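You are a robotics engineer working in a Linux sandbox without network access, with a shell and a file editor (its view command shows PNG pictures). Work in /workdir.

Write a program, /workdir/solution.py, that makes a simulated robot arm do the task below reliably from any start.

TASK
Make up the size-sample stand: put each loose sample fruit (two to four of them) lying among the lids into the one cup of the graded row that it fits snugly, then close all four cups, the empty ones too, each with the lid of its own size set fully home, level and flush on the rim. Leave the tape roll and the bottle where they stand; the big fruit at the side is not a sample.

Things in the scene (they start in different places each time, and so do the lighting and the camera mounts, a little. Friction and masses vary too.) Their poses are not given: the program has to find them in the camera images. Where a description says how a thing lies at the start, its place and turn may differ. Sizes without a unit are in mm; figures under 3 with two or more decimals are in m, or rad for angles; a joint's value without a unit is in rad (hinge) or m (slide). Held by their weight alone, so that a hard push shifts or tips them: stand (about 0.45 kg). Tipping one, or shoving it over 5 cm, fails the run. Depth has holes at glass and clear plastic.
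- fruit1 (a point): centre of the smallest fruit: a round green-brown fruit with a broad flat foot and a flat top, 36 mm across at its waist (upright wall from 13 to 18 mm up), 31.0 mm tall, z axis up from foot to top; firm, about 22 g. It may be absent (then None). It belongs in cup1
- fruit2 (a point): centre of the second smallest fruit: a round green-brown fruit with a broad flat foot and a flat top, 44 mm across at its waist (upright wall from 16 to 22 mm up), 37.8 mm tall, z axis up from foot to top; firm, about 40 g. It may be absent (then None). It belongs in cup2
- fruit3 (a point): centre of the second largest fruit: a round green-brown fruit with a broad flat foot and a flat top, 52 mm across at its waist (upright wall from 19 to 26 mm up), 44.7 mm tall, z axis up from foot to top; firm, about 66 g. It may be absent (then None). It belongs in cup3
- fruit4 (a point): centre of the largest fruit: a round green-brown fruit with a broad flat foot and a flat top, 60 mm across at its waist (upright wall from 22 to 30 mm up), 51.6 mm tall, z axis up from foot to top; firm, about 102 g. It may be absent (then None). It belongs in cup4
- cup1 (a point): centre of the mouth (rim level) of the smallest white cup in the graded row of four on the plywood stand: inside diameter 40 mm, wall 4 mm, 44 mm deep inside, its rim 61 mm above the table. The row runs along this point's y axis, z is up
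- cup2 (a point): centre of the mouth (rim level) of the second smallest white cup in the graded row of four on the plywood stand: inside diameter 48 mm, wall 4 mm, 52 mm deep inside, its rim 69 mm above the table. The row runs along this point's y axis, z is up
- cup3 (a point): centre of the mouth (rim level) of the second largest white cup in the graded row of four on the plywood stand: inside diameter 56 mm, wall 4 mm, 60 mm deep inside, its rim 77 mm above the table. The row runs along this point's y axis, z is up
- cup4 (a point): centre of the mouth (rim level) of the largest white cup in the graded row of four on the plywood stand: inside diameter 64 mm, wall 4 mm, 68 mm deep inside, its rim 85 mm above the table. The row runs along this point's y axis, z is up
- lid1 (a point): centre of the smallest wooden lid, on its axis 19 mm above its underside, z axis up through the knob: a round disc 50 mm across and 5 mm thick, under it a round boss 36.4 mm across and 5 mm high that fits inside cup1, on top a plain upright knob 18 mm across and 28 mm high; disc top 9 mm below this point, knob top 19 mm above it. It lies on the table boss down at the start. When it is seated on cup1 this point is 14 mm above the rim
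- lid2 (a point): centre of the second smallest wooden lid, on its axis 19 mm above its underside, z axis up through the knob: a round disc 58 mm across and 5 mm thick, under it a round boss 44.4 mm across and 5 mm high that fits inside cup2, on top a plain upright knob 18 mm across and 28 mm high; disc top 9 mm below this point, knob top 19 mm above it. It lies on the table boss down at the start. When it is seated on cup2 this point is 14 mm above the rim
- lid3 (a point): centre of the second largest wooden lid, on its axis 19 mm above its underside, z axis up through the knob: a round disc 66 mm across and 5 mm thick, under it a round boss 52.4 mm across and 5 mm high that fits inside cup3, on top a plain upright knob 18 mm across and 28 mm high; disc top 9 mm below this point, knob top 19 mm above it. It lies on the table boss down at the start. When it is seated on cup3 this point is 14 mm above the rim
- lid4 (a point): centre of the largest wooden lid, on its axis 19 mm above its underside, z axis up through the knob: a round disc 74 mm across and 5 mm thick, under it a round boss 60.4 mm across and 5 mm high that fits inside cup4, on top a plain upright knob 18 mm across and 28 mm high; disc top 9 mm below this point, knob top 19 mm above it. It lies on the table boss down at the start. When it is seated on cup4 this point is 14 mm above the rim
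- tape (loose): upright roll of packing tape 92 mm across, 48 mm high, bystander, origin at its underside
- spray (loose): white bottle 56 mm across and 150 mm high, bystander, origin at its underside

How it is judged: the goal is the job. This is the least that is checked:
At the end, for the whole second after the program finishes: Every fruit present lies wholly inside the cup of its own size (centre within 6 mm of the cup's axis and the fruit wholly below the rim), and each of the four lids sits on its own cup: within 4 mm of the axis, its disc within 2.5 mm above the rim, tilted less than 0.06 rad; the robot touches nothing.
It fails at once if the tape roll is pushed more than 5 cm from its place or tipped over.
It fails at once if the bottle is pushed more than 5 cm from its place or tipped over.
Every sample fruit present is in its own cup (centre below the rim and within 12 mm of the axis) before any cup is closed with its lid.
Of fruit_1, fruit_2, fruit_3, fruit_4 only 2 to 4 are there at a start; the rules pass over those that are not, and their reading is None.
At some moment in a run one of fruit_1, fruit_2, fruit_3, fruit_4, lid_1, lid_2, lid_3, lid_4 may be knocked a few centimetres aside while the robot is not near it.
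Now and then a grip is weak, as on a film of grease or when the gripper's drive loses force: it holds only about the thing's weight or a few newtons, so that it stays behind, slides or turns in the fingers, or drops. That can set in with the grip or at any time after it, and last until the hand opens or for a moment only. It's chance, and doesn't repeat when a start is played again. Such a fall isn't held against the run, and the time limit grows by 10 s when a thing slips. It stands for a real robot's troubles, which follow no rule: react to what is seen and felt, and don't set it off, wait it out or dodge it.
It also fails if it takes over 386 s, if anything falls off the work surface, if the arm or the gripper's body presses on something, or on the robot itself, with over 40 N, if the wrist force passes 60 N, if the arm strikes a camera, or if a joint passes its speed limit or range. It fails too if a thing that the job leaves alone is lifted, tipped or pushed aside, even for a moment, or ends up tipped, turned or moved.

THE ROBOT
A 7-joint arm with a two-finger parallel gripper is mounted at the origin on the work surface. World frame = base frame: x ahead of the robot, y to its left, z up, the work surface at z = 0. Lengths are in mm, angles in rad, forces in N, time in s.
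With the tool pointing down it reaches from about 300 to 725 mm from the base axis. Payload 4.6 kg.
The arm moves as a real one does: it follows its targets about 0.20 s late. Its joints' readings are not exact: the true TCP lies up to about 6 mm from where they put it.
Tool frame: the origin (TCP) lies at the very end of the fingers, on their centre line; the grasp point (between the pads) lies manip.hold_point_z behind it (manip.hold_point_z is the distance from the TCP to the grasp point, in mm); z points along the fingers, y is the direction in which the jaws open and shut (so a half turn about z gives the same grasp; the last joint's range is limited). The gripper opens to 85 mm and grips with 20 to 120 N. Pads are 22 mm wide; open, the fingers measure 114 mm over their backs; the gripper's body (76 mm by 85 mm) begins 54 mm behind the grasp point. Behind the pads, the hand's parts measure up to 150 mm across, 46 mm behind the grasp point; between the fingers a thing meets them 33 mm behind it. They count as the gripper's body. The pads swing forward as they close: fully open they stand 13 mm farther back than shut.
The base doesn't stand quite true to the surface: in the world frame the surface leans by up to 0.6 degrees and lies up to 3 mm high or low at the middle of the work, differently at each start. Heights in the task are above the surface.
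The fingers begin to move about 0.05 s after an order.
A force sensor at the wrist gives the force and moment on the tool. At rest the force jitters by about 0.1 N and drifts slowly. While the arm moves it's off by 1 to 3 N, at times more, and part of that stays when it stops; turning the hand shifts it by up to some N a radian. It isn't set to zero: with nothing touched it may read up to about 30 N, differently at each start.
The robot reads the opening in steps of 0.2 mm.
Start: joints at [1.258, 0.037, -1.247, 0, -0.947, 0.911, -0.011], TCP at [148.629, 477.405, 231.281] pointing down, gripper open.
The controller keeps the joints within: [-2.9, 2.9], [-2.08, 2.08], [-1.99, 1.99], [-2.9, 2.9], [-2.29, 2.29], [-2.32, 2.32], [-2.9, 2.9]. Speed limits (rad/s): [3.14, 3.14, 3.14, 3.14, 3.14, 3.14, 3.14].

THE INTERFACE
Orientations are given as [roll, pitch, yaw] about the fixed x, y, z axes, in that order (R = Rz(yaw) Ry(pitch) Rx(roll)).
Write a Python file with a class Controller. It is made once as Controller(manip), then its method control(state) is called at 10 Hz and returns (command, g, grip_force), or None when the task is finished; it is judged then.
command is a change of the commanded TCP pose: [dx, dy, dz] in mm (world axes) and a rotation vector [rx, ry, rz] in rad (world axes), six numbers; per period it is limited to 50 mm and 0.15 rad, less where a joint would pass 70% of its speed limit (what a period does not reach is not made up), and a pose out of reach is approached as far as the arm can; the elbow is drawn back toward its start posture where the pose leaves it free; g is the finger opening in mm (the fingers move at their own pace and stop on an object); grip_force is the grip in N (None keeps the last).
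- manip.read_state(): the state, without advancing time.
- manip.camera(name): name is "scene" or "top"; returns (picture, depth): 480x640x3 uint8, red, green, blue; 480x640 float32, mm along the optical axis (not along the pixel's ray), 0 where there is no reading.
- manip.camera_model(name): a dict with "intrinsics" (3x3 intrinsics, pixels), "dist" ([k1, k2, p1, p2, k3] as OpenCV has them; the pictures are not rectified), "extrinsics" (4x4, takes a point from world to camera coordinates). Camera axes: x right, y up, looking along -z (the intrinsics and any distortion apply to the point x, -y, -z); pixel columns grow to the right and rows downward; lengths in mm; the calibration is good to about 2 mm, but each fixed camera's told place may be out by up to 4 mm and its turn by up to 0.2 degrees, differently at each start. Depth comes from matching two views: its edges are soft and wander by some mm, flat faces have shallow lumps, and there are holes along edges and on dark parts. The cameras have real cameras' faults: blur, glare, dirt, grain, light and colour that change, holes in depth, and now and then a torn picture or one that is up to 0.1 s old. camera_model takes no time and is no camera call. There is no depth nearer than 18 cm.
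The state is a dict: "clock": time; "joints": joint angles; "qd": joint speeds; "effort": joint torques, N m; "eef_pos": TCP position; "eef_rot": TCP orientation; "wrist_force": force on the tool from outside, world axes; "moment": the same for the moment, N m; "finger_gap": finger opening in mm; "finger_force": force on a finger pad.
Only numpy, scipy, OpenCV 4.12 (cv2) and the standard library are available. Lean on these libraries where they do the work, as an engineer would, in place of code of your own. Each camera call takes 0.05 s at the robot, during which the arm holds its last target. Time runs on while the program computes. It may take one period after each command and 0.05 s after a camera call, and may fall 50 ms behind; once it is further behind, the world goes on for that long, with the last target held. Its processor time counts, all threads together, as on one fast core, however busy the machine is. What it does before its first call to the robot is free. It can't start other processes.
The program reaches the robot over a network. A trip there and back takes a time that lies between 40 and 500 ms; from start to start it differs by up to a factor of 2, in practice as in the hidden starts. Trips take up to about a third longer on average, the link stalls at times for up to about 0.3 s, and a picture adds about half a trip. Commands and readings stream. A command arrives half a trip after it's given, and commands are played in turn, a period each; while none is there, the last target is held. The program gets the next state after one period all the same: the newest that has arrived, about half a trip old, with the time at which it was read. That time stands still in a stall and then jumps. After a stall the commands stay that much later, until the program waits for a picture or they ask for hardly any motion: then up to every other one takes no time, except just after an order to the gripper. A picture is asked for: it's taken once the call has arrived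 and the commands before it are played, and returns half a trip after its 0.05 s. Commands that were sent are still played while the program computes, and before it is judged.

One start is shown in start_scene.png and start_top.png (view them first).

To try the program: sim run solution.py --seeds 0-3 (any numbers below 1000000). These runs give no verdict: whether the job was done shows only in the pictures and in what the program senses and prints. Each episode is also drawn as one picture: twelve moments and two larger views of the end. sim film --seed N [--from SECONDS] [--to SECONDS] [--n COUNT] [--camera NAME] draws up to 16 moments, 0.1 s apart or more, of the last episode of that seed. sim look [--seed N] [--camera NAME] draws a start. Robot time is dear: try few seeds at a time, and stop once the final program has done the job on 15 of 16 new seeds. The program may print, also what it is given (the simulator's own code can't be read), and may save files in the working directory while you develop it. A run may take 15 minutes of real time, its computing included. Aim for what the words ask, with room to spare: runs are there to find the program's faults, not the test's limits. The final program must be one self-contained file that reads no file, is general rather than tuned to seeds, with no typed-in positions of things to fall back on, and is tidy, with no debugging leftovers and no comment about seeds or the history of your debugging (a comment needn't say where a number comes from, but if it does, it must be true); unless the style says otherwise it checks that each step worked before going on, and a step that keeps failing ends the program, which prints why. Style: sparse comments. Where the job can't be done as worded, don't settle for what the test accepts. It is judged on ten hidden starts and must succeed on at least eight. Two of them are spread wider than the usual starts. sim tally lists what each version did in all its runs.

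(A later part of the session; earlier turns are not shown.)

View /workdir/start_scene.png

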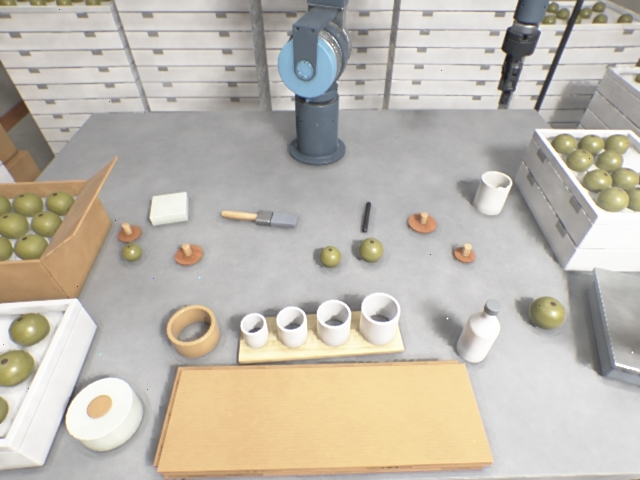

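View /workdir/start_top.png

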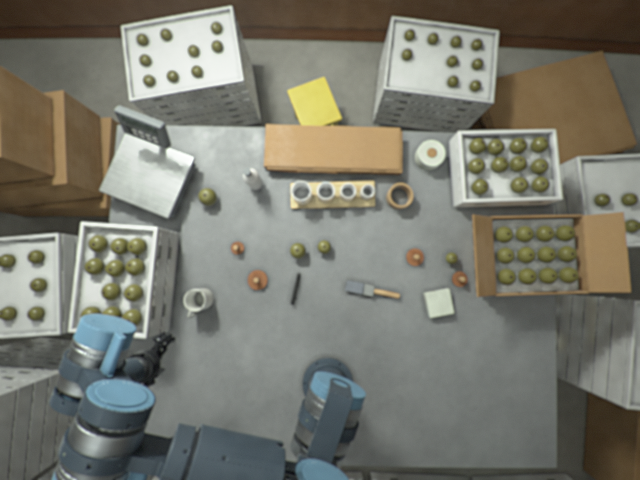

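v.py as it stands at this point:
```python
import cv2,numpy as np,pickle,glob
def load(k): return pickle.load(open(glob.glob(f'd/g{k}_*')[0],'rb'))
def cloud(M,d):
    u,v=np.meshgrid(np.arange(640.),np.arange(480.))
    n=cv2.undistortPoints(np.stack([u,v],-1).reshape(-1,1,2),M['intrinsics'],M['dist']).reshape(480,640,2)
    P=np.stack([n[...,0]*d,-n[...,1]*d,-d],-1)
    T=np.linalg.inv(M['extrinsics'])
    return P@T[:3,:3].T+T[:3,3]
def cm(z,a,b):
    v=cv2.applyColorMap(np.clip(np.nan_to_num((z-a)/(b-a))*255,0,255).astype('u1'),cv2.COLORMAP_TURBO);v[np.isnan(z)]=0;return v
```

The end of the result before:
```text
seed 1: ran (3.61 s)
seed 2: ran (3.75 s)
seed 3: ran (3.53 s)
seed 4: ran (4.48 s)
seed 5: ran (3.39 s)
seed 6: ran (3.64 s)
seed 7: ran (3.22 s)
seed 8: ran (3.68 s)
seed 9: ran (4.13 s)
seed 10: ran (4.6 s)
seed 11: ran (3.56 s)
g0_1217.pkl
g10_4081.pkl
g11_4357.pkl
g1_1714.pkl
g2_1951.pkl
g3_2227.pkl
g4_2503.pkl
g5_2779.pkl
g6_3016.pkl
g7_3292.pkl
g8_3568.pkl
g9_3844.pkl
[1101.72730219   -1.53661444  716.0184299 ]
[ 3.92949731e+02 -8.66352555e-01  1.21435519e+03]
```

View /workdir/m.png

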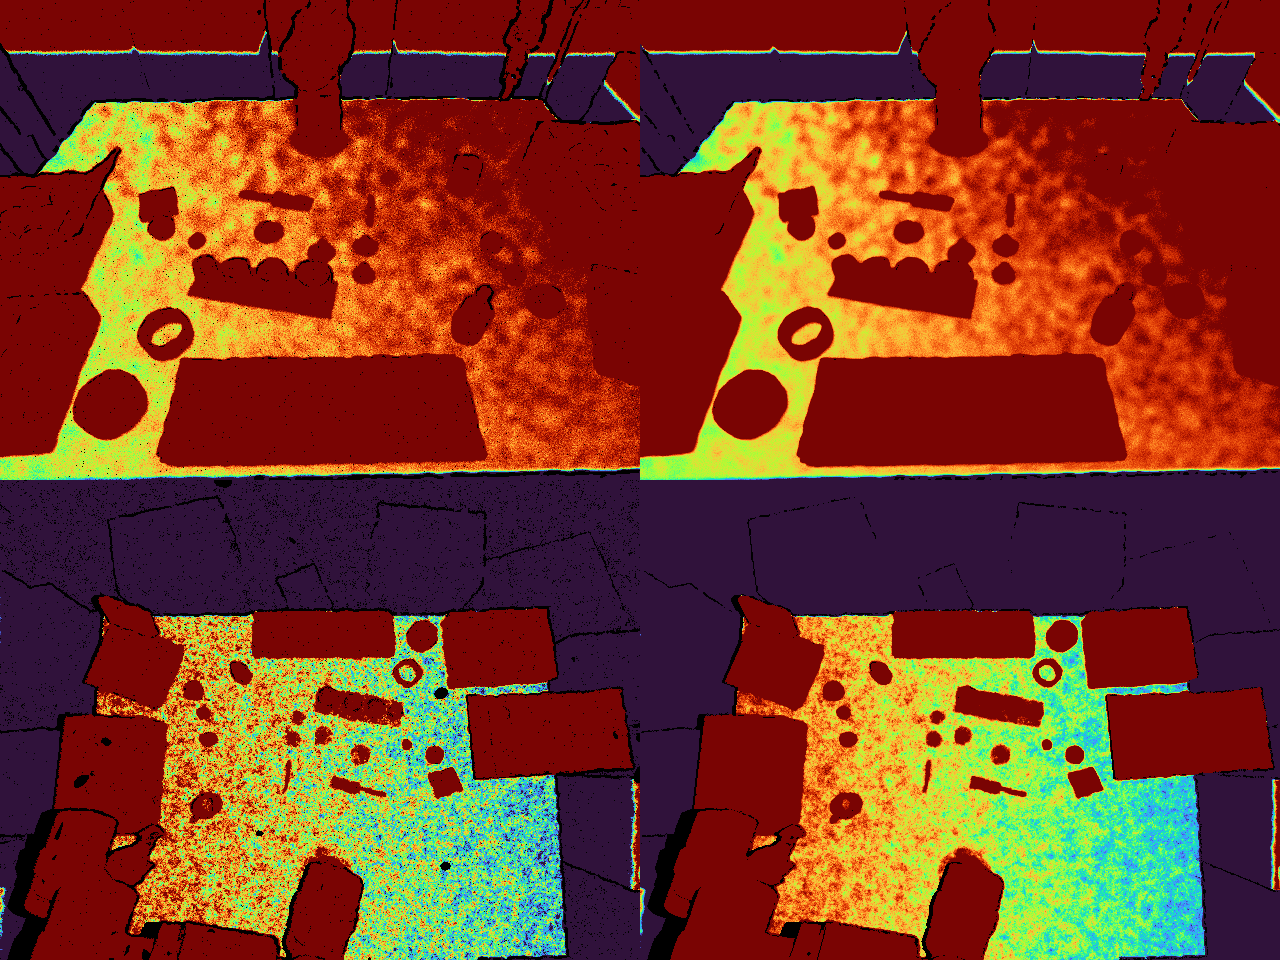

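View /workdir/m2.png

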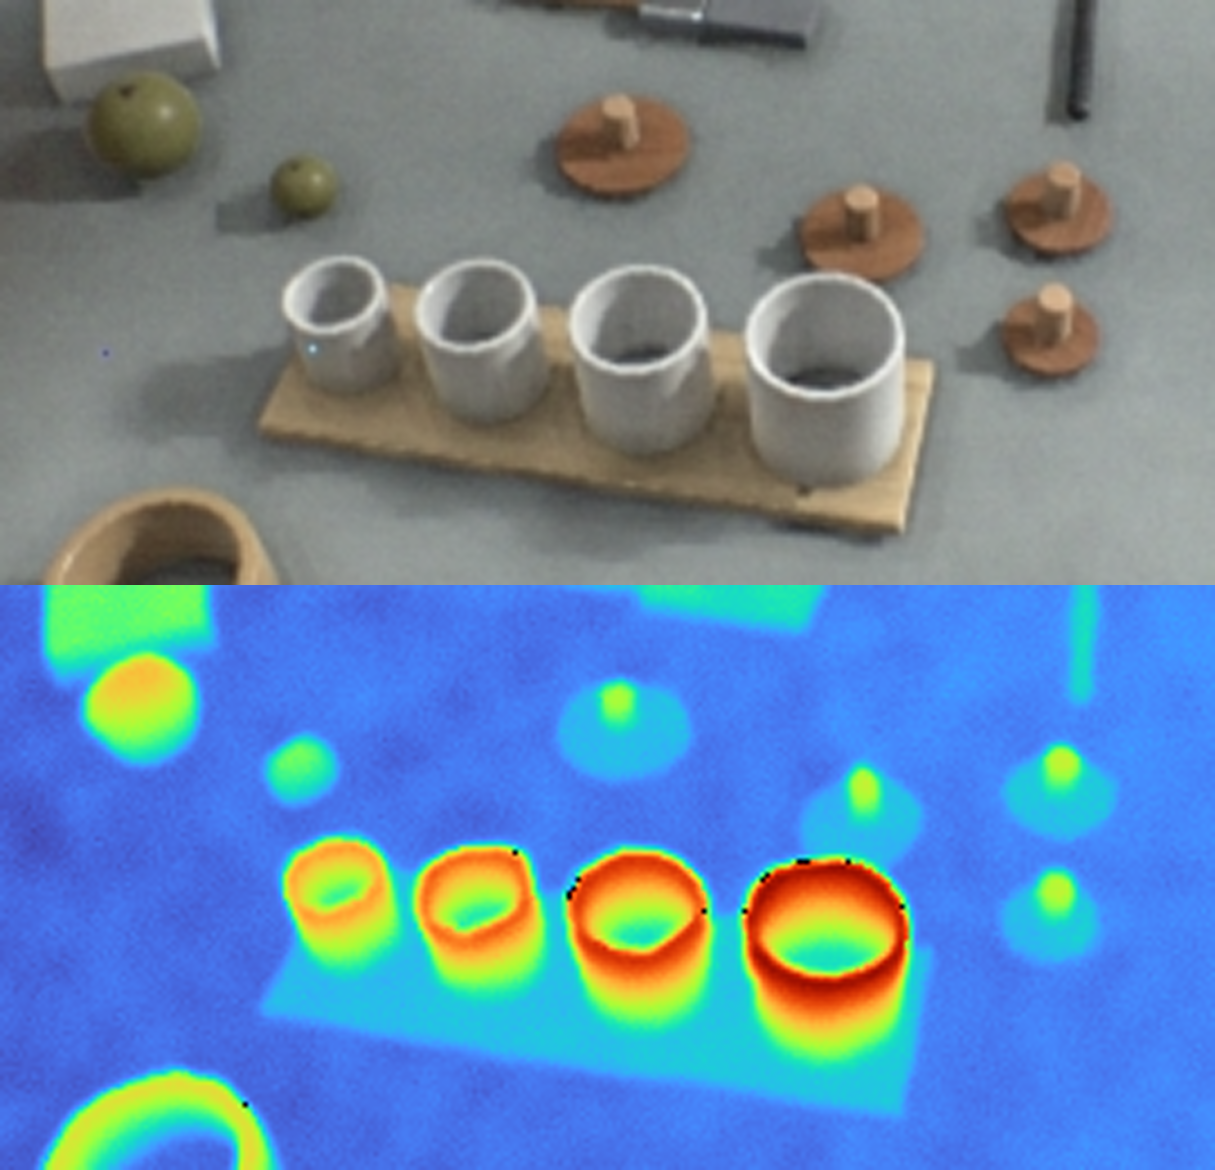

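```bash
cd /workdir; cat >> v.py <<'E'
def plane(P):
    p=P[::3,::3].reshape(-1,3);p=p[np.isfinite(p[:,2])]
    p=p[(p[:,0]>250)&(p[:,0]<720)&(abs(p[:,1])<420)&(abs(p[:,2])<25)]
    A=np.c_[p[:,0]-500,p[:,1],np.ones(len(p))];c=np.array([0,0,np.median(p[:,2])])
    for t in (8,5,3,3,3):
        k=abs(A@c-p[:,2])<t;c=np.linalg.lstsq(A[k],p[k,2],rcond=None)[0]
    return c
E
python3 -c "
from v import *
o=[];o2=[]
for k in range(12):
  D=load(k);r=[]
  for c in ('scene','top'):
    ds=np.array([f[1] for f in D[c]]);ds[ds==0]=np.nan
    P=cloud(D[c+'_model'],np.nanmean(ds,0));pl=plane(P);r+=[np.degrees(pl[0]),np.degrees(pl[1]),pl[2]]
  print(k,np.round(r,2),np.linalg.inv(D['scene_model']['extrinsics'])[:3,3].round(),D['scene_model']['intrinsics'][0,0])
  o.append(D['scene'][0][0][150:380,:,::-1]);o2.append(D['top'][0][0][130:360,100:540,::-1])
cv2.imwrite('m.png',np.vstack([np.hstack(o[i:i+2]) for i in range(0,12,2)]))
cv2.imwrite('m2.png',np.vstack([np.hstack(o2[i:i+3]) for i in range(0,12,3)]))
" 2>/dev/null
```

View /workdir/m.png

View /workdir/m2.png

```text
0 [-0.24  0.44  5.82 -0.03  0.39  1.19] [1102.   -2.  716.] 391.65
1 [-0.45  0.09 -2.05 -0.51  0.18 -1.96] [1109.  -19.  672.] 391.65
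2 [ 0.12  0.62 -1.99  0.28  0.4   6.76] [1120.    2.  702.] 391.65
3 [ 0.64  0.08 -5.01  0.61  0.04  0.33] [1113.  -11.  706.] 391.65
4 [-0.4  -0.06  6.45 -0.37 -0.14 -1.11] [1122.   18.  700.] 391.65
5 [-0.14  0.44 -0.74  0.02  0.5  -7.28] [1107.  -17.  699.] 391.65
6 [-0.37  0.09  2.7  -0.33 -0.1   5.29] [1108.   -6.  704.] 391.65
7 [0.16 0.5  3.67 0.43 0.45 0.67] [1093.  -22.  680.] 391.65
8 [-0.11 -0.22 -1.57 -0.2   0.03 -2.72] [1.136e+03 1.000e+00 6.730e+02] 391.65
9 [-0.31 -0.04 -1.59 -0.27 -0.23  0.62] [1115.   11.  682.] 391.65
10 [-0.25  0.25  1.73 -0.42  0.36  0.5 ] [1110.    3.  696.] 391.65
11 [ 0.07 -0.19 -0.59  0.15 -0.21 -2.36] [1094.   21.  700.] 391.65
```

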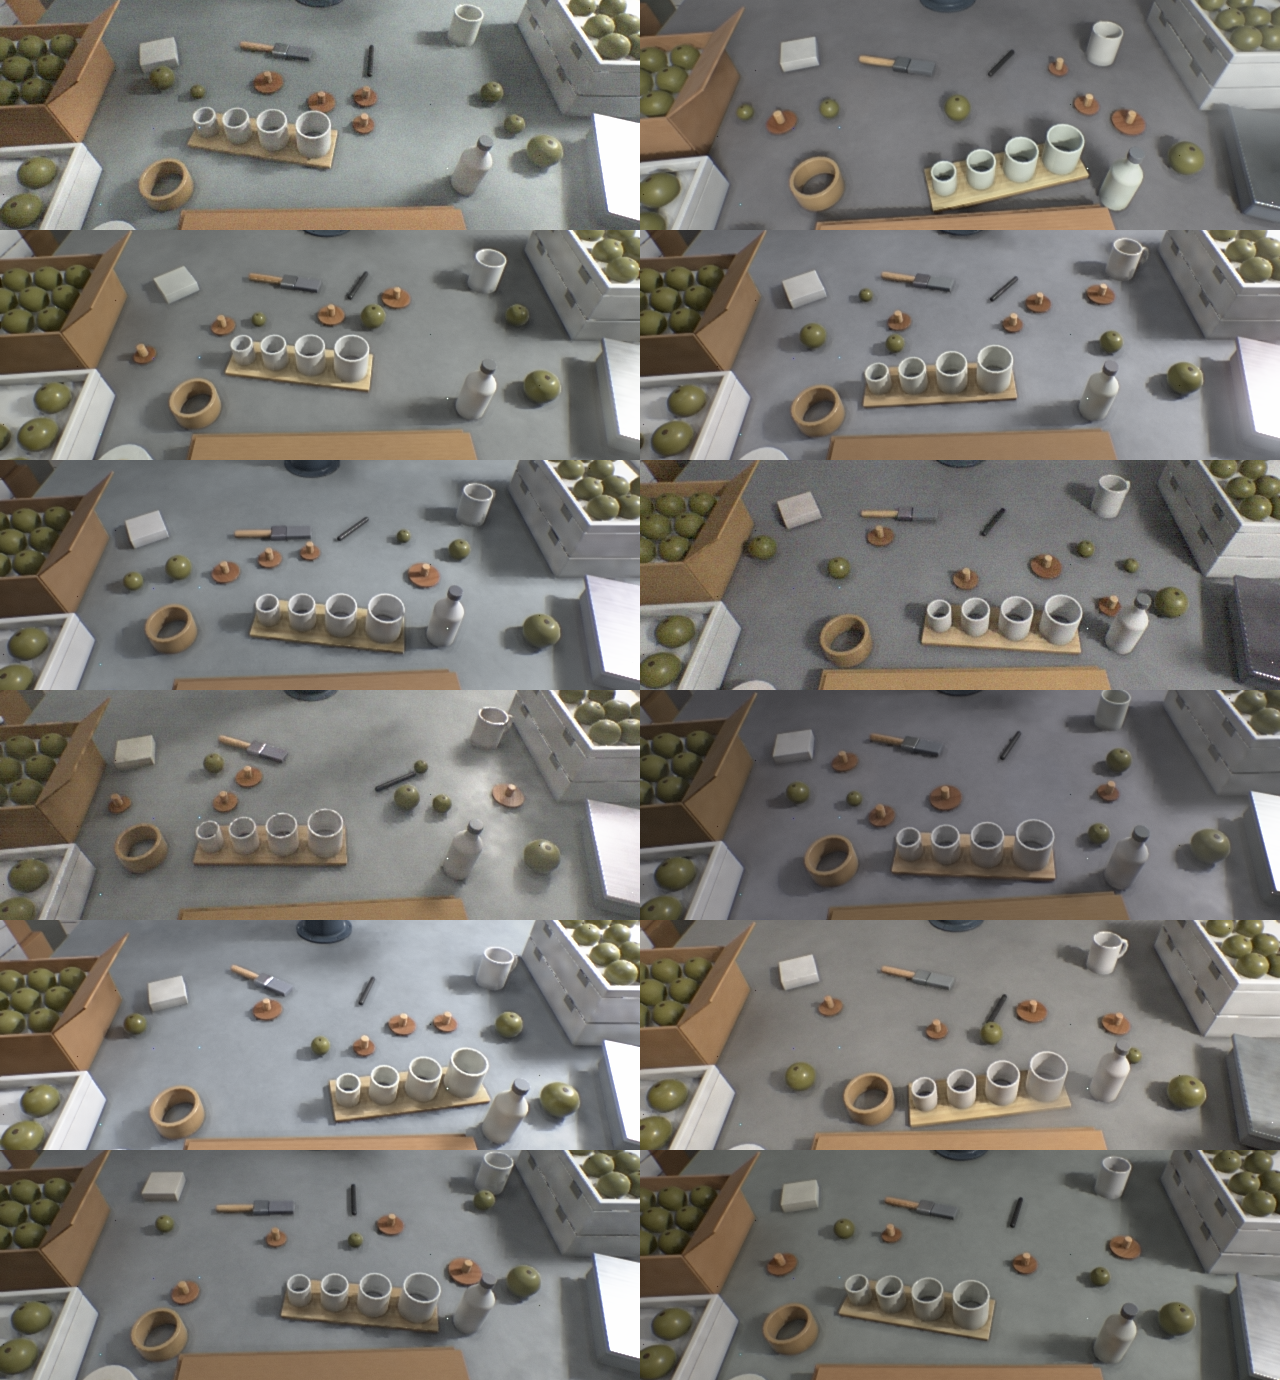

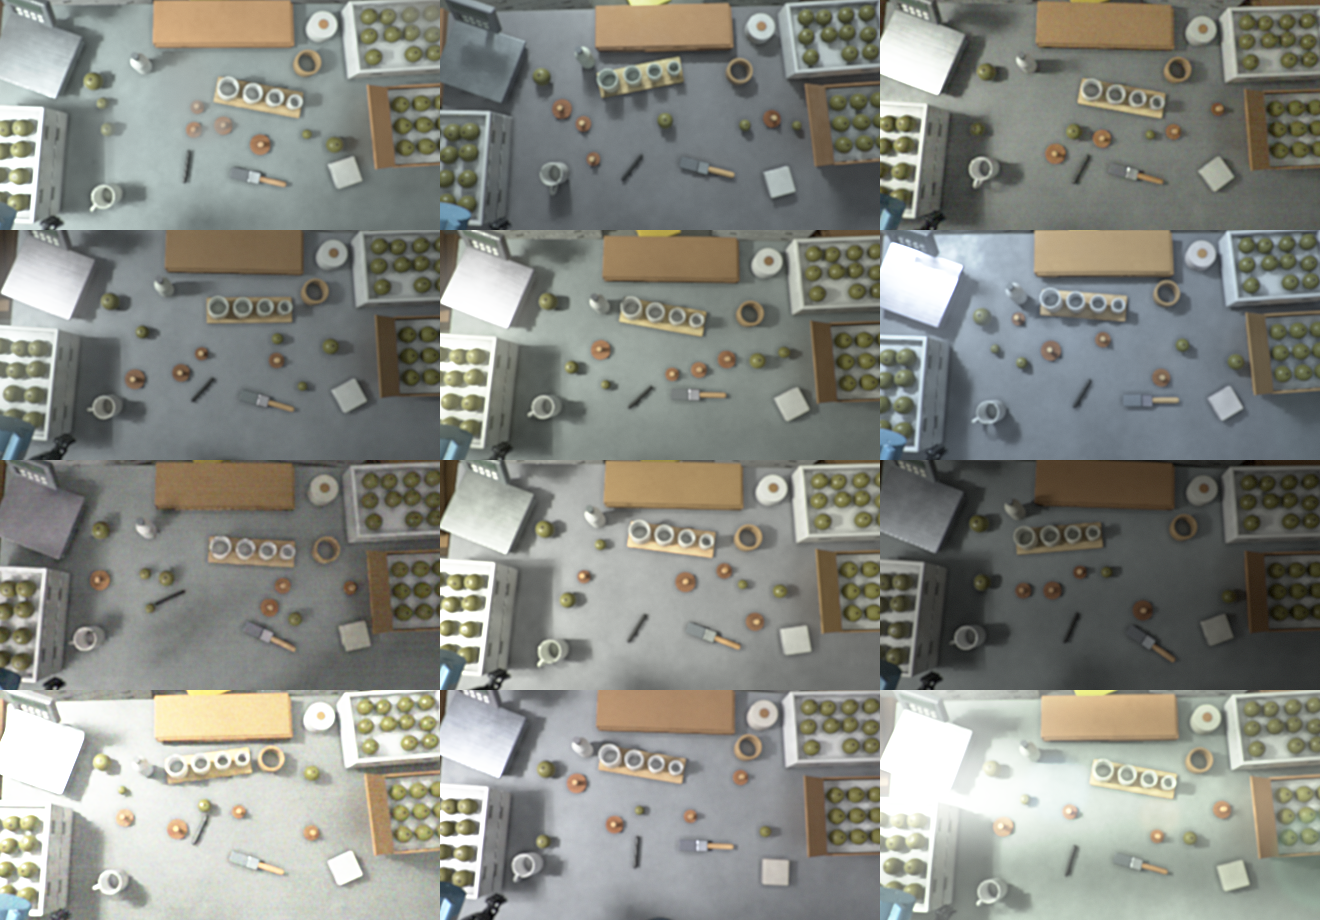

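```bash
cd /workdir; cat > exp.py <<'E'
import numpy as np, pickle
from scipy.spatial.transform import Rotation as R
class Controller:
    def __init__(s, m):
        s.m=m; s.g=85; s.gen=s.run(); s.log=[]; s.pics=[]
    def control(s, st):
        s.st=st
        c=next(s.gen,None)
        if c is None:
            pickle.dump((s.log,s.pics,s.m.camera_model('scene'),s.m.camera_model('top')),open('exp.pkl','wb'));return None
        s.log.append(np.r_[st['clock'],s.p,st['eef_pos'],st['wrist_force'],st['moment'],st['finger_gap'],st['finger_force'],st['eef_rot'],st['joints']])
        return c,s.g,40
    def step(s,p,r=None):
        r=s.r if r is None else r
        c=np.r_[p-s.p,(r*s.r.inv()).as_rotvec()]; s.p=np.array(p,float); s.r=r
        yield c
    def wait(s,n):
        for i in range(n): yield np.zeros(6)
    def move(s,p,yaw=0,v=250):
        p=np.array(p,float);r=R.from_euler('xyz',[np.pi,0,yaw]);p0,r0=s.p,s.r;w=(r*r0.inv()).as_rotvec()
        n=int(max(np.linalg.norm(p-p0)/v*15,np.linalg.norm(w)/1.*15,4))
        for i in range(1,n+1):
            t=i/n;t=t*t*(3-2*t)
            yield from s.step(p0+t*(p-p0),R.from_rotvec(t*w)*r0)
    def pic(s,top=False):
        s.pics.append((s.m.camera('scene'),s.m.camera('top') if top else None,s.m.read_state()))
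    def run(s):
        s.p=s.st['eef_pos'].copy();s.r=R.from_euler('xyz',s.st['eef_rot'])
        s.g=0
        yield from s.move([400,250,250])
        for x,y in ((520,150),(520,0),(520,-380)):
            yield from s.move([x,y,200]); yield from s.wait(6); s.pic(True)
            yield from s.move([x,y,12]); yield from s.wait(10); s.pic()
            f0=s.st['wrist_force'][2]
            while s.st['wrist_force'][2]-f0<2 and s.p[2]>-12: yield from s.step(s.p-[0,0,.25])
            yield from s.wait(10)
            print(s.p,s.st['eef_pos'],s.st['wrist_force'][2]-f0)
            yield from s.move([x,y,200])
E
python3 -c "
from v import *
for k in (3,5,6):
  D=load(k)
  P=cloud(D['top_model'],D['top'][0][1]).reshape(-1,3);P=P[D['top'][0][1].ravel()>0]
  H=np.full((200,300),np.nan);i=((850-P[:,0])/5).astype(int);j=((750-P[:,1])/5).astype(int);m=(i>=0)&(i<200)&(j>=0)&(j<300)
  o=np.argsort(P[m,2]);H[i[m][o],j[m][o]]=P[m,2][o]
  v=cv2.resize(cm(H,-10,250),None,fx=2.5,fy=2.5,interpolation=0)
  for y in range(-600,700,200): cv2.line(v,((750-y)//2,0),((750-y)//2,500),(255,255,255))
  for x in range(0,900,200): cv2.line(v,(0,(850-x)//2),(750,(850-x)//2),(255,255,255))
  cv2.imwrite(f'h{k}.png',v)
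cv2.imwrite('m.png',np.vstack([cv2.imread(f'h{k}.png') for k in (3,5,6)]))
"
```

View /workdir/m.png

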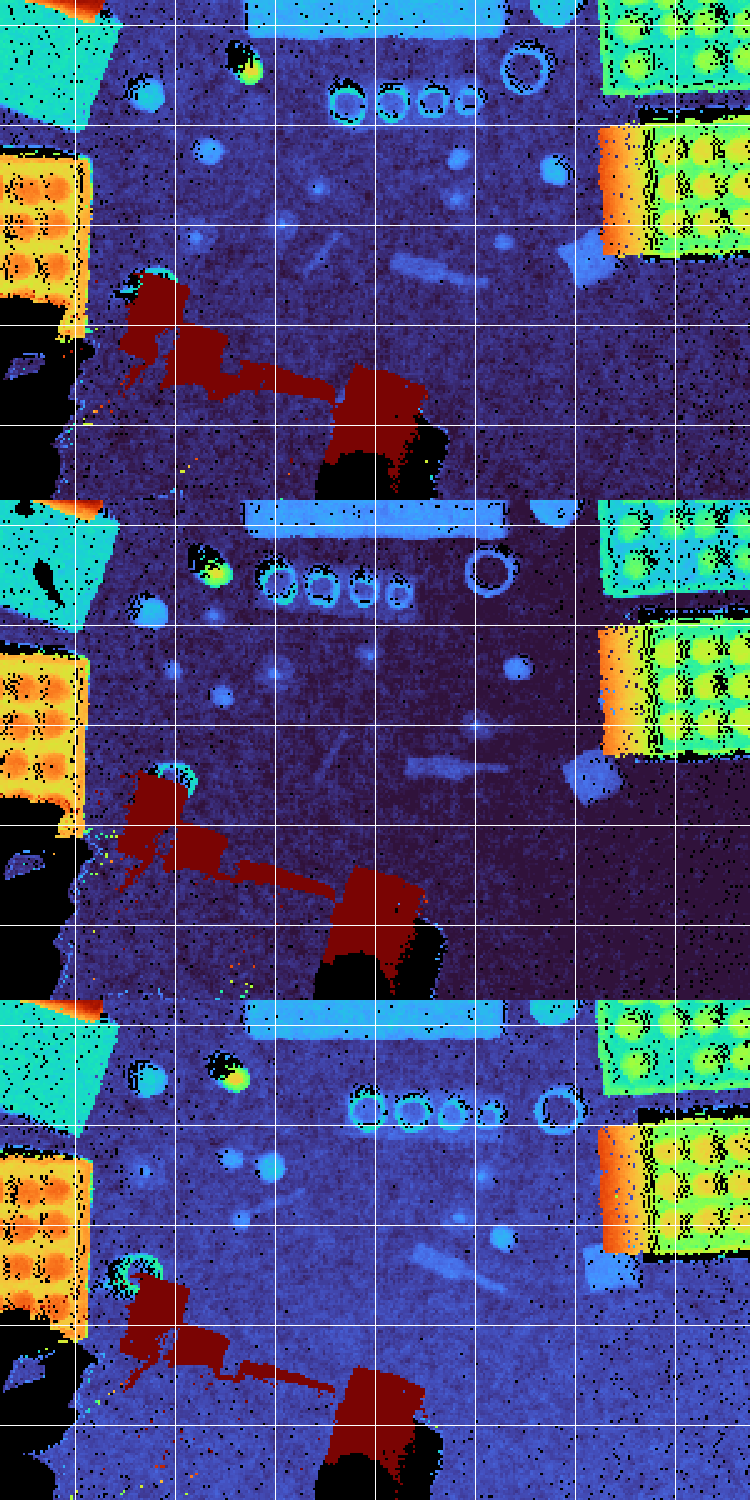

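```bash
cd /workdir; sed -i 's/(520,-380)/(500,-270)/; s/((520,150),(520,0)/((560,230),(520,0)/' exp.py; sim run exp.py --seeds 3; python3 -c "
from v import *
np.set_printoptions(suppress=True,linewidth=200,precision=2)
L,pics,ms,mt=pickle.load(open('exp.pkl','rb'));L=np.array(L)
i=np.where(L[:,3]<13)[0];print(L[i[0]-8:i[0]+95,:15])
print(L[-40,15:])
cv2.imwrite('m.png',np.vstack([np.hstack([pics[i][0][0],pics[i+1][0][0]]) for i in (0,2,4)])[...,::-1])
cv2.imwrite('m2.png',np.hstack([pics[i][1][0] for i in (0,2,4)])[...,::-1])
"
```

View /workdir/m.png

View /workdir/m2.png

```text
seed 3: ran (50.03 s)
  peaks (forces smoothed over 0.04 s; joint_speed as a share of its limit): {'wrist_N': 29.94, 'joint_speed': 0.19}
  printed:
    [560. 230.  -7.] [560.14358028 230.1602221   -5.35161906] 24.996642900922417
    [520.    0.   -7.5] [ 5.20129960e+02  1.50396849e-01 -5.97339865e+00] 28.52327987592716
    [ 500.   -270.     -8.75] [ 500.12370894 -269.86542175   -7.17467848] 25.344883917667133
seed 3 drawn, picture: /workdir/pics/film_13_3.png
1 run
[[  4.57 560.   230.   ...  -0.     0.     0.  ]
 [  4.67 560.   230.   ...   0.01   0.     0.  ]
 [  4.77 560.   230.   ...   0.     0.     0.  ]
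 ...
 [ 15.03 560.   230.   ...   0.01   0.    12.14]
 [ 15.13 560.   230.   ...   0.02   0.    12.42]
 [ 15.23 560.   230.   ...   0.01   0.    12.66]]
[ 3.14 -0.   -0.   -0.5   0.36 -1.41  0.   -0.73  0.64 -0.51]
```

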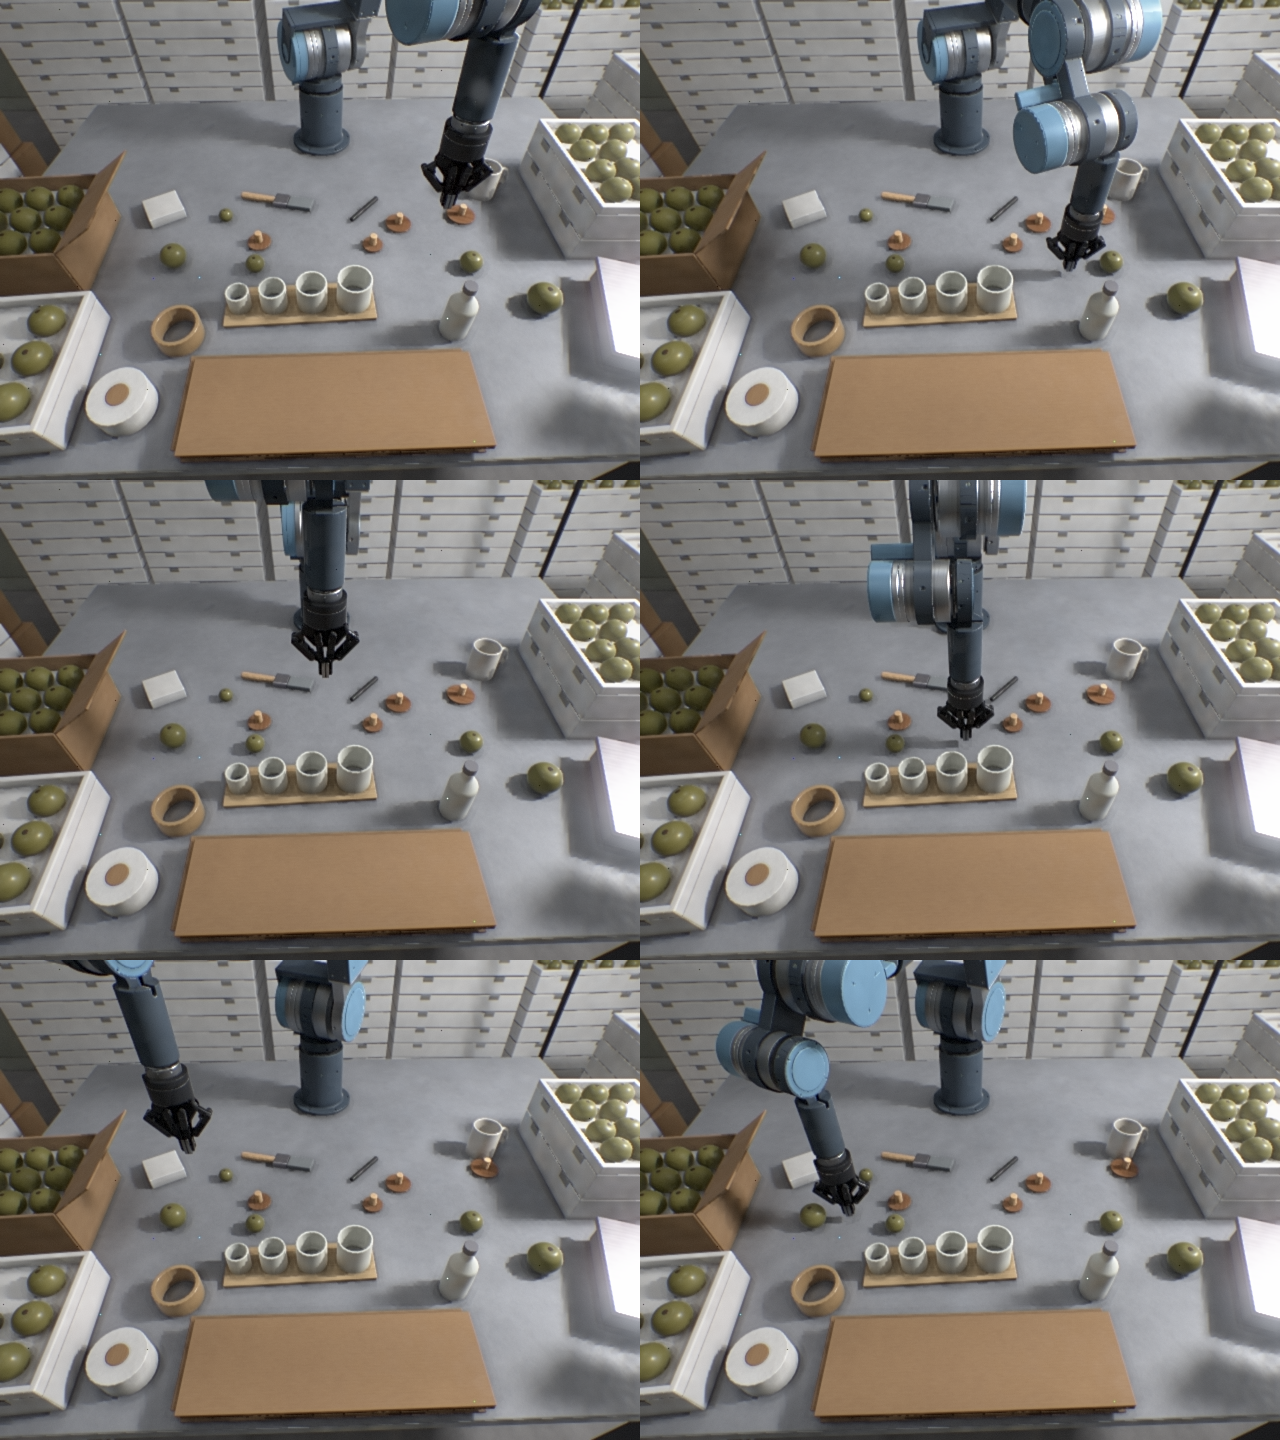

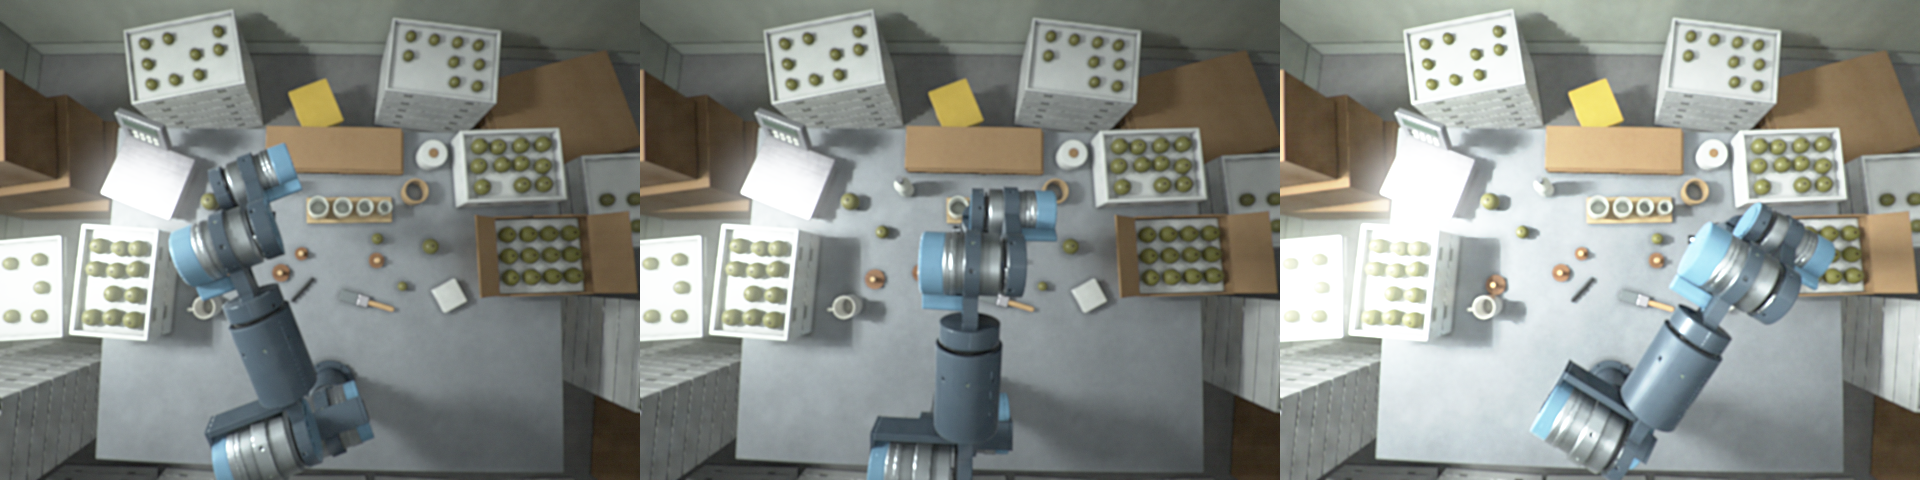

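```bash
cd /workdir; python3 -c "
from v import *
np.set_printoptions(suppress=True,linewidth=200,precision=2,threshold=100000)
L,pics,ms,mt=pickle.load(open('exp.pkl','rb'));L=np.array(L)
i=np.where(L[:,3]<13)[0];print(L[i[0]-8:i[0]+14,:13]);print(L[i[0]+60:i[0]+104,:13]);print(L[:14,[0,13,14]].T)
for k in range(6):
  (im,d),_,st=pics[k];P=cloud(ms,d)[d>0]-st['eef_pos']
  if k in(2,3):
   for z in range(0,420,20):
    q=P[(abs(P[:,2]-z-10)<10)&(abs(P[:,0])<90)&(abs(P[:,1])<250 if k==2 else abs(P[:,1])<90)]
    if len(q)>3:print(k,z,np.percentile(q[:,0],98).round(),np.percentile(q[:,1],[1,99]).round())
o=[]
for k,(u,v) in zip((1,3,5),((432,255),(325,240),(205,235))):
  o.append(cv2.resize(pics[k][0][0][v-50:v+35,u-40:u+40,::-1],None,fx=5,fy=5,interpolation=2))
cv2.imwrite('m.png',np.hstack(o))
"
```

View /workdir/m.png

```text
[[  4.57 560.   230.   165.68 560.1  230.18 200.27   7.01  -0.41   0.39  -0.02  -0.09  -0.  ]
 [  4.67 560.   230.   143.5  560.09 230.16 200.27   6.78  -0.6    0.42  -0.    -0.09   0.01]
 [  4.77 560.   230.   118.78 560.09 230.17 200.25   7.16  -0.52   0.53  -0.    -0.09   0.  ]
 [  4.88 560.   230.    93.22 560.34 230.29 197.03   7.47   0.15   0.47  -0.    -0.09   0.  ]
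 [  4.98 560.   230.    68.5  560.35 230.28 187.07   7.01  -0.43   0.46  -0.01  -0.09   0.01]
 [  5.07 560.   230.    46.32 560.41 230.29 175.28   8.23  -1.31   0.84  -0.01  -0.09   0.01]
 [  5.17 560.   230.    28.38 560.61 230.38 155.54   7.3   -1.56   0.88  -0.    -0.1    0.01]
 [  5.28 560.   230.    16.38 560.7  230.41 133.31   7.77  -0.86  -0.06  -0.    -0.08  -0.  ]
 [  5.38 560.   230.    12.   560.71 230.41 107.08   8.33  -0.51   0.83  -0.    -0.09   0.01]
 [  5.47 560.   230.    12.   560.66 230.4   86.76   6.92  -0.11  -0.46  -0.    -0.09   0.01]
 [  5.58 560.   230.    12.   560.43 230.28  62.26   7.67  -0.88   0.22  -0.02  -0.08   0.02]
 [  5.67 560.   230.    12.   560.37 230.28  43.03   7.34  -0.67   0.45   0.    -0.09   0.01]
 [  5.78 560.   230.    12.   560.16 230.19  27.04   7.3   -1.15  -0.42  -0.01  -0.1    0.01]
 [  5.88 560.   230.    12.   560.04 230.16  18.95   6.89   0.15  -0.41  -0.01  -0.08   0.01]
 [  5.97 560.   230.    12.   560.13 230.18  15.     7.57  -0.39   0.04  -0.01  -0.09  -0.  ]
 [  6.08 560.   230.    12.   560.27 230.24  13.55   7.24  -0.77   0.41  -0.01  -0.08   0.01]
 [  6.17 560.   230.    12.   560.29 230.25  12.95   7.21  -0.7    0.44  -0.01  -0.09   0.  ]
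 [  6.28 560.   230.    12.   560.33 230.26  12.64   7.38  -0.51   0.31  -0.01  -0.09   0.01]
 [  6.38 560.   230.    12.   560.38 230.29  12.51   7.14  -0.48   0.18  -0.01  -0.09   0.01]
 [  6.47 560.   230.    11.75 560.42 230.31  12.41   7.25  -0.45   0.4   -0.01  -0.08   0.  ]
 [  7.03 560.   230.    11.5  559.85 230.08  12.     7.08  -0.62   0.21  -0.01  -0.09   0.  ]
 [  7.13 560.   230.    11.25 559.83 230.07  11.99   7.15  -0.59   0.29  -0.01  -0.09   0.02]]
[[ 11.84 560.   230.    -0.5  560.1  230.14   1.23   7.12  -0.41  -0.04  -0.01  -0.08   0.01]
 [ 11.93 560.   230.    -0.75 560.12 230.12   1.03   7.29  -0.58   0.2    0.01  -0.08   0.01]
 [ 12.03 560.   230.    -1.   560.1  230.12   0.76   7.07  -0.68   0.2   -0.01  -0.09   0.  ]
 [ 12.13 560.   230.    -1.25 560.1  230.12   0.5    7.33  -0.55   0.27  -0.    -0.09   0.  ]
 [ 12.23 560.   230.    -1.5  560.1  230.14   0.25   7.05  -0.88   0.45  -0.01  -0.1    0.01]
 [ 12.33 560.   230.    -1.75 560.09 230.12  -0.01   7.32  -0.68   0.21  -0.02  -0.09   0.01]
 [ 12.42 560.   230.    -2.   560.11 230.12  -0.21   7.37  -0.51   0.22  -0.01  -0.09   0.01]
 [ 12.53 560.   230.    -2.25 560.1  230.16  -0.49   7.07  -0.53   0.27  -0.    -0.09   0.  ]
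 [ 12.63 560.   230.    -2.5  560.11 230.13  -0.73   7.21  -0.54   0.24  -0.    -0.08   0.  ]
 [ 12.73 560.   230.    -2.75 560.1  230.14  -1.     7.16  -0.61   0.18   0.    -0.09  -0.  ]
 [ 12.83 560.   230.    -3.   560.09 230.12  -1.27   7.15  -0.8    0.25  -0.01  -0.09   0.02]
 [ 12.93 560.   230.    -3.25 560.1  230.13  -1.5    7.37  -0.41   0.11  -0.01  -0.09   0.01]
 [ 12.99 560.   230.    -3.5  560.11 230.13  -1.63   7.23  -0.51   0.15  -0.    -0.08   0.01]
 [ 13.12 560.   230.    -3.75 560.1  230.13  -1.98   6.97  -0.76   0.29  -0.01  -0.09   0.01]
 [ 13.23 560.   230.    -4.   560.09 230.14  -2.25   7.13  -0.73   0.13  -0.01  -0.09   0.01]
 [ 13.32 560.   230.    -4.25 560.1  230.12  -2.48   7.08  -0.39   0.37  -0.    -0.09   0.01]
 [ 13.43 560.   230.    -4.5  560.1  230.13  -2.73   6.96  -0.55   0.4   -0.02  -0.09   0.02]
 [ 13.53 560.   230.    -4.75 560.09 230.15  -3.01   7.19  -0.63   0.04  -0.01  -0.09   0.01]
 [ 13.62 560.   230.    -5.   560.09 230.14  -3.23   7.32  -0.79   0.24  -0.    -0.09   0.01]
 [ 13.72 560.   230.    -5.25 560.11 230.13  -3.47   7.14  -0.41   0.25  -0.    -0.09   0.01]
 [ 13.82 560.   230.    -5.5  560.1  230.13  -3.73   7.26  -0.9    0.34  -0.    -0.09  -0.01]
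 [ 13.93 560.   230.    -5.75 560.09 230.13  -4.     7.14  -0.64   0.24  -0.01  -0.09  -0.  ]
 [ 14.03 560.   230.    -6.   560.12 230.11  -4.24   6.96  -0.58   0.44  -0.    -0.09   0.  ]
 [ 14.14 560.   230.    -6.25 560.11 230.11  -4.52   7.13  -0.6    0.26  -0.01  -0.08   0.01]
 [ 14.23 560.   230.    -6.5  560.09 230.13  -4.75   7.32  -0.49   0.14  -0.01  -0.09   0.02]
 [ 14.33 560.   230.    -6.75 560.11 230.13  -4.99   7.08  -0.28   0.5   -0.01  -0.09   0.01]
 [ 14.43 560.   230.    -7.   560.1  230.15  -5.23   7.43  -0.46   0.36  -0.01  -0.1    0.  ]
 [ 14.53 560.   230.    -7.   560.1  230.13  -5.28   5.42  -1.27   6.79  -0.14   0.22  -0.  ]
 [ 14.62 560.   230.    -7.   560.12 230.14  -5.28   4.35  -1.53  10.55  -0.21   0.47   0.01]
 [ 14.73 560.   230.    -7.   560.13 230.14  -5.3    2.58  -1.96  15.27  -0.29   0.78   0.01]
 [ 14.83 560.   230.    -7.   560.14 230.14  -5.31   0.99  -2.42  19.21  -0.36   1.03   0.01]
 [ 14.93 560.   230.    -7.   560.14 230.14  -5.34   0.12  -2.82  22.87  -0.42   1.25   0.  ]
 [ 15.03 560.   230.    -7.   560.15 230.14  -5.34  -0.86  -3.    24.38  -0.47   1.41   0.01]
 [ 15.13 560.   230.    -7.   560.13 230.15  -5.35  -0.85  -2.92  24.97  -0.48   1.43   0.02]
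 [ 15.23 560.   230.    -7.   560.15 230.15  -5.34  -1.47  -3.39  25.2   -0.5    1.53   0.01]
 [ 15.32 560.   230.    -7.   560.14 230.15  -5.36  -1.38  -3.19  25.37  -0.52   1.54   0.01]
 [ 15.43 560.   230.    -7.   560.14 230.16  -5.35  -1.3   -3.07  25.48  -0.5    1.54   0.01]
 [ 15.53 560.   230.    -2.93 560.14 230.16  -5.35  -1.39  -3.31  25.4   -0.52   1.54   0.01]
 [ 15.63 560.   230.     8.33 560.15 230.16  -5.34  -1.41  -3.21  25.59  -0.5    1.53   0.01]
 [ 15.72 560.   230.    25.34 560.13 230.16  -5.35  -1.39  -3.4   25.4   -0.51   1.54   0.01]
 [ 15.83 560.   230.    46.67 560.14 230.15  -5.35  -1.2   -3.35  25.39  -0.51   1.53   0.01]
 [ 15.93 560.   230.    70.86 560.17 230.16  -5.32  -1.6   -3.24  25.67  -0.52   1.54   0.01]
 [ 16.03 560.   230.    96.5  560.21 230.18  -5.1    6.33  -1.02  -0.42  -0.03  -0.05   0.  ]
 [ 16.13 560.   230.   122.14 559.82 230.02  -0.2    7.11  -0.74  -0.92  -0.02  -0.08   0.01]]
[[ 0.    0.    0.07  0.17  0.27  0.37  0.47  0.57  0.67  0.77  0.87  0.96  1.07  1.17]
 [85.41 85.41 85.41 85.41 75.47 61.45 46.46 30.81 14.83  0.65  0.    0.    0.    0.  ]
 [ 0.    0.    0.    0.    0.    0.    0.    0.    0.    0.    0.    0.    0.    0.  ]]
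2 0 11.0 [-58.  22.]
2 20 13.0 [-22.  26.]
2 40 13.0 [-48.  45.]
2 60 17.0 [-53.  63.]
2 80 19.0 [-57.  60.]
2 100 20.0 [-44.  44.]
2 120 36.0 [-36.  36.]
2 140 38.0 [-33.  33.]
2 160 38.0 [-33.  31.]
2 180 29.0 [-34.  35.]
2 200 31.0 [-29.  30.]
2 220 31.0 [-30.  31.]
2 240 31.0 [-30.  31.]
2 260 31.0 [-28.  31.]
2 280 31.0 [-29.  31.]
2 300 30.0 [-50.  29.]
2 320 41.0 [-152.   10.]
2 340 48.0 [-145.    6.]
3 0 90.0 [-70.  84.]
3 20 90.0 [-57.  76.]
3 40 89.0 [-54.  76.]
3 60 89.0 [-56.  74.]
3 80 20.0 [-56.  59.]
3 100 23.0 [-45.  50.]
3 120 36.0 [-38.  40.]
3 140 39.0 [-37.  36.]
3 160 38.0 [-34.  34.]
3 180 28.0 [-32.  31.]
3 200 33.0 [-33.  27.]
3 220 32.0 [-31.  29.]
3 240 33.0 [-29.  29.]
3 260 33.0 [-27.  30.]
3 280 32.0 [-30.  31.]
3 300 30.0 [-29.  29.]
3 320 39.0 [-87.  15.]
3 340 50.0 [-89.  16.]
3 360 52.0 [-89.  12.]
3 380 50.0 [-89.  10.]
3 400 40.0 [-90.   8.]
```

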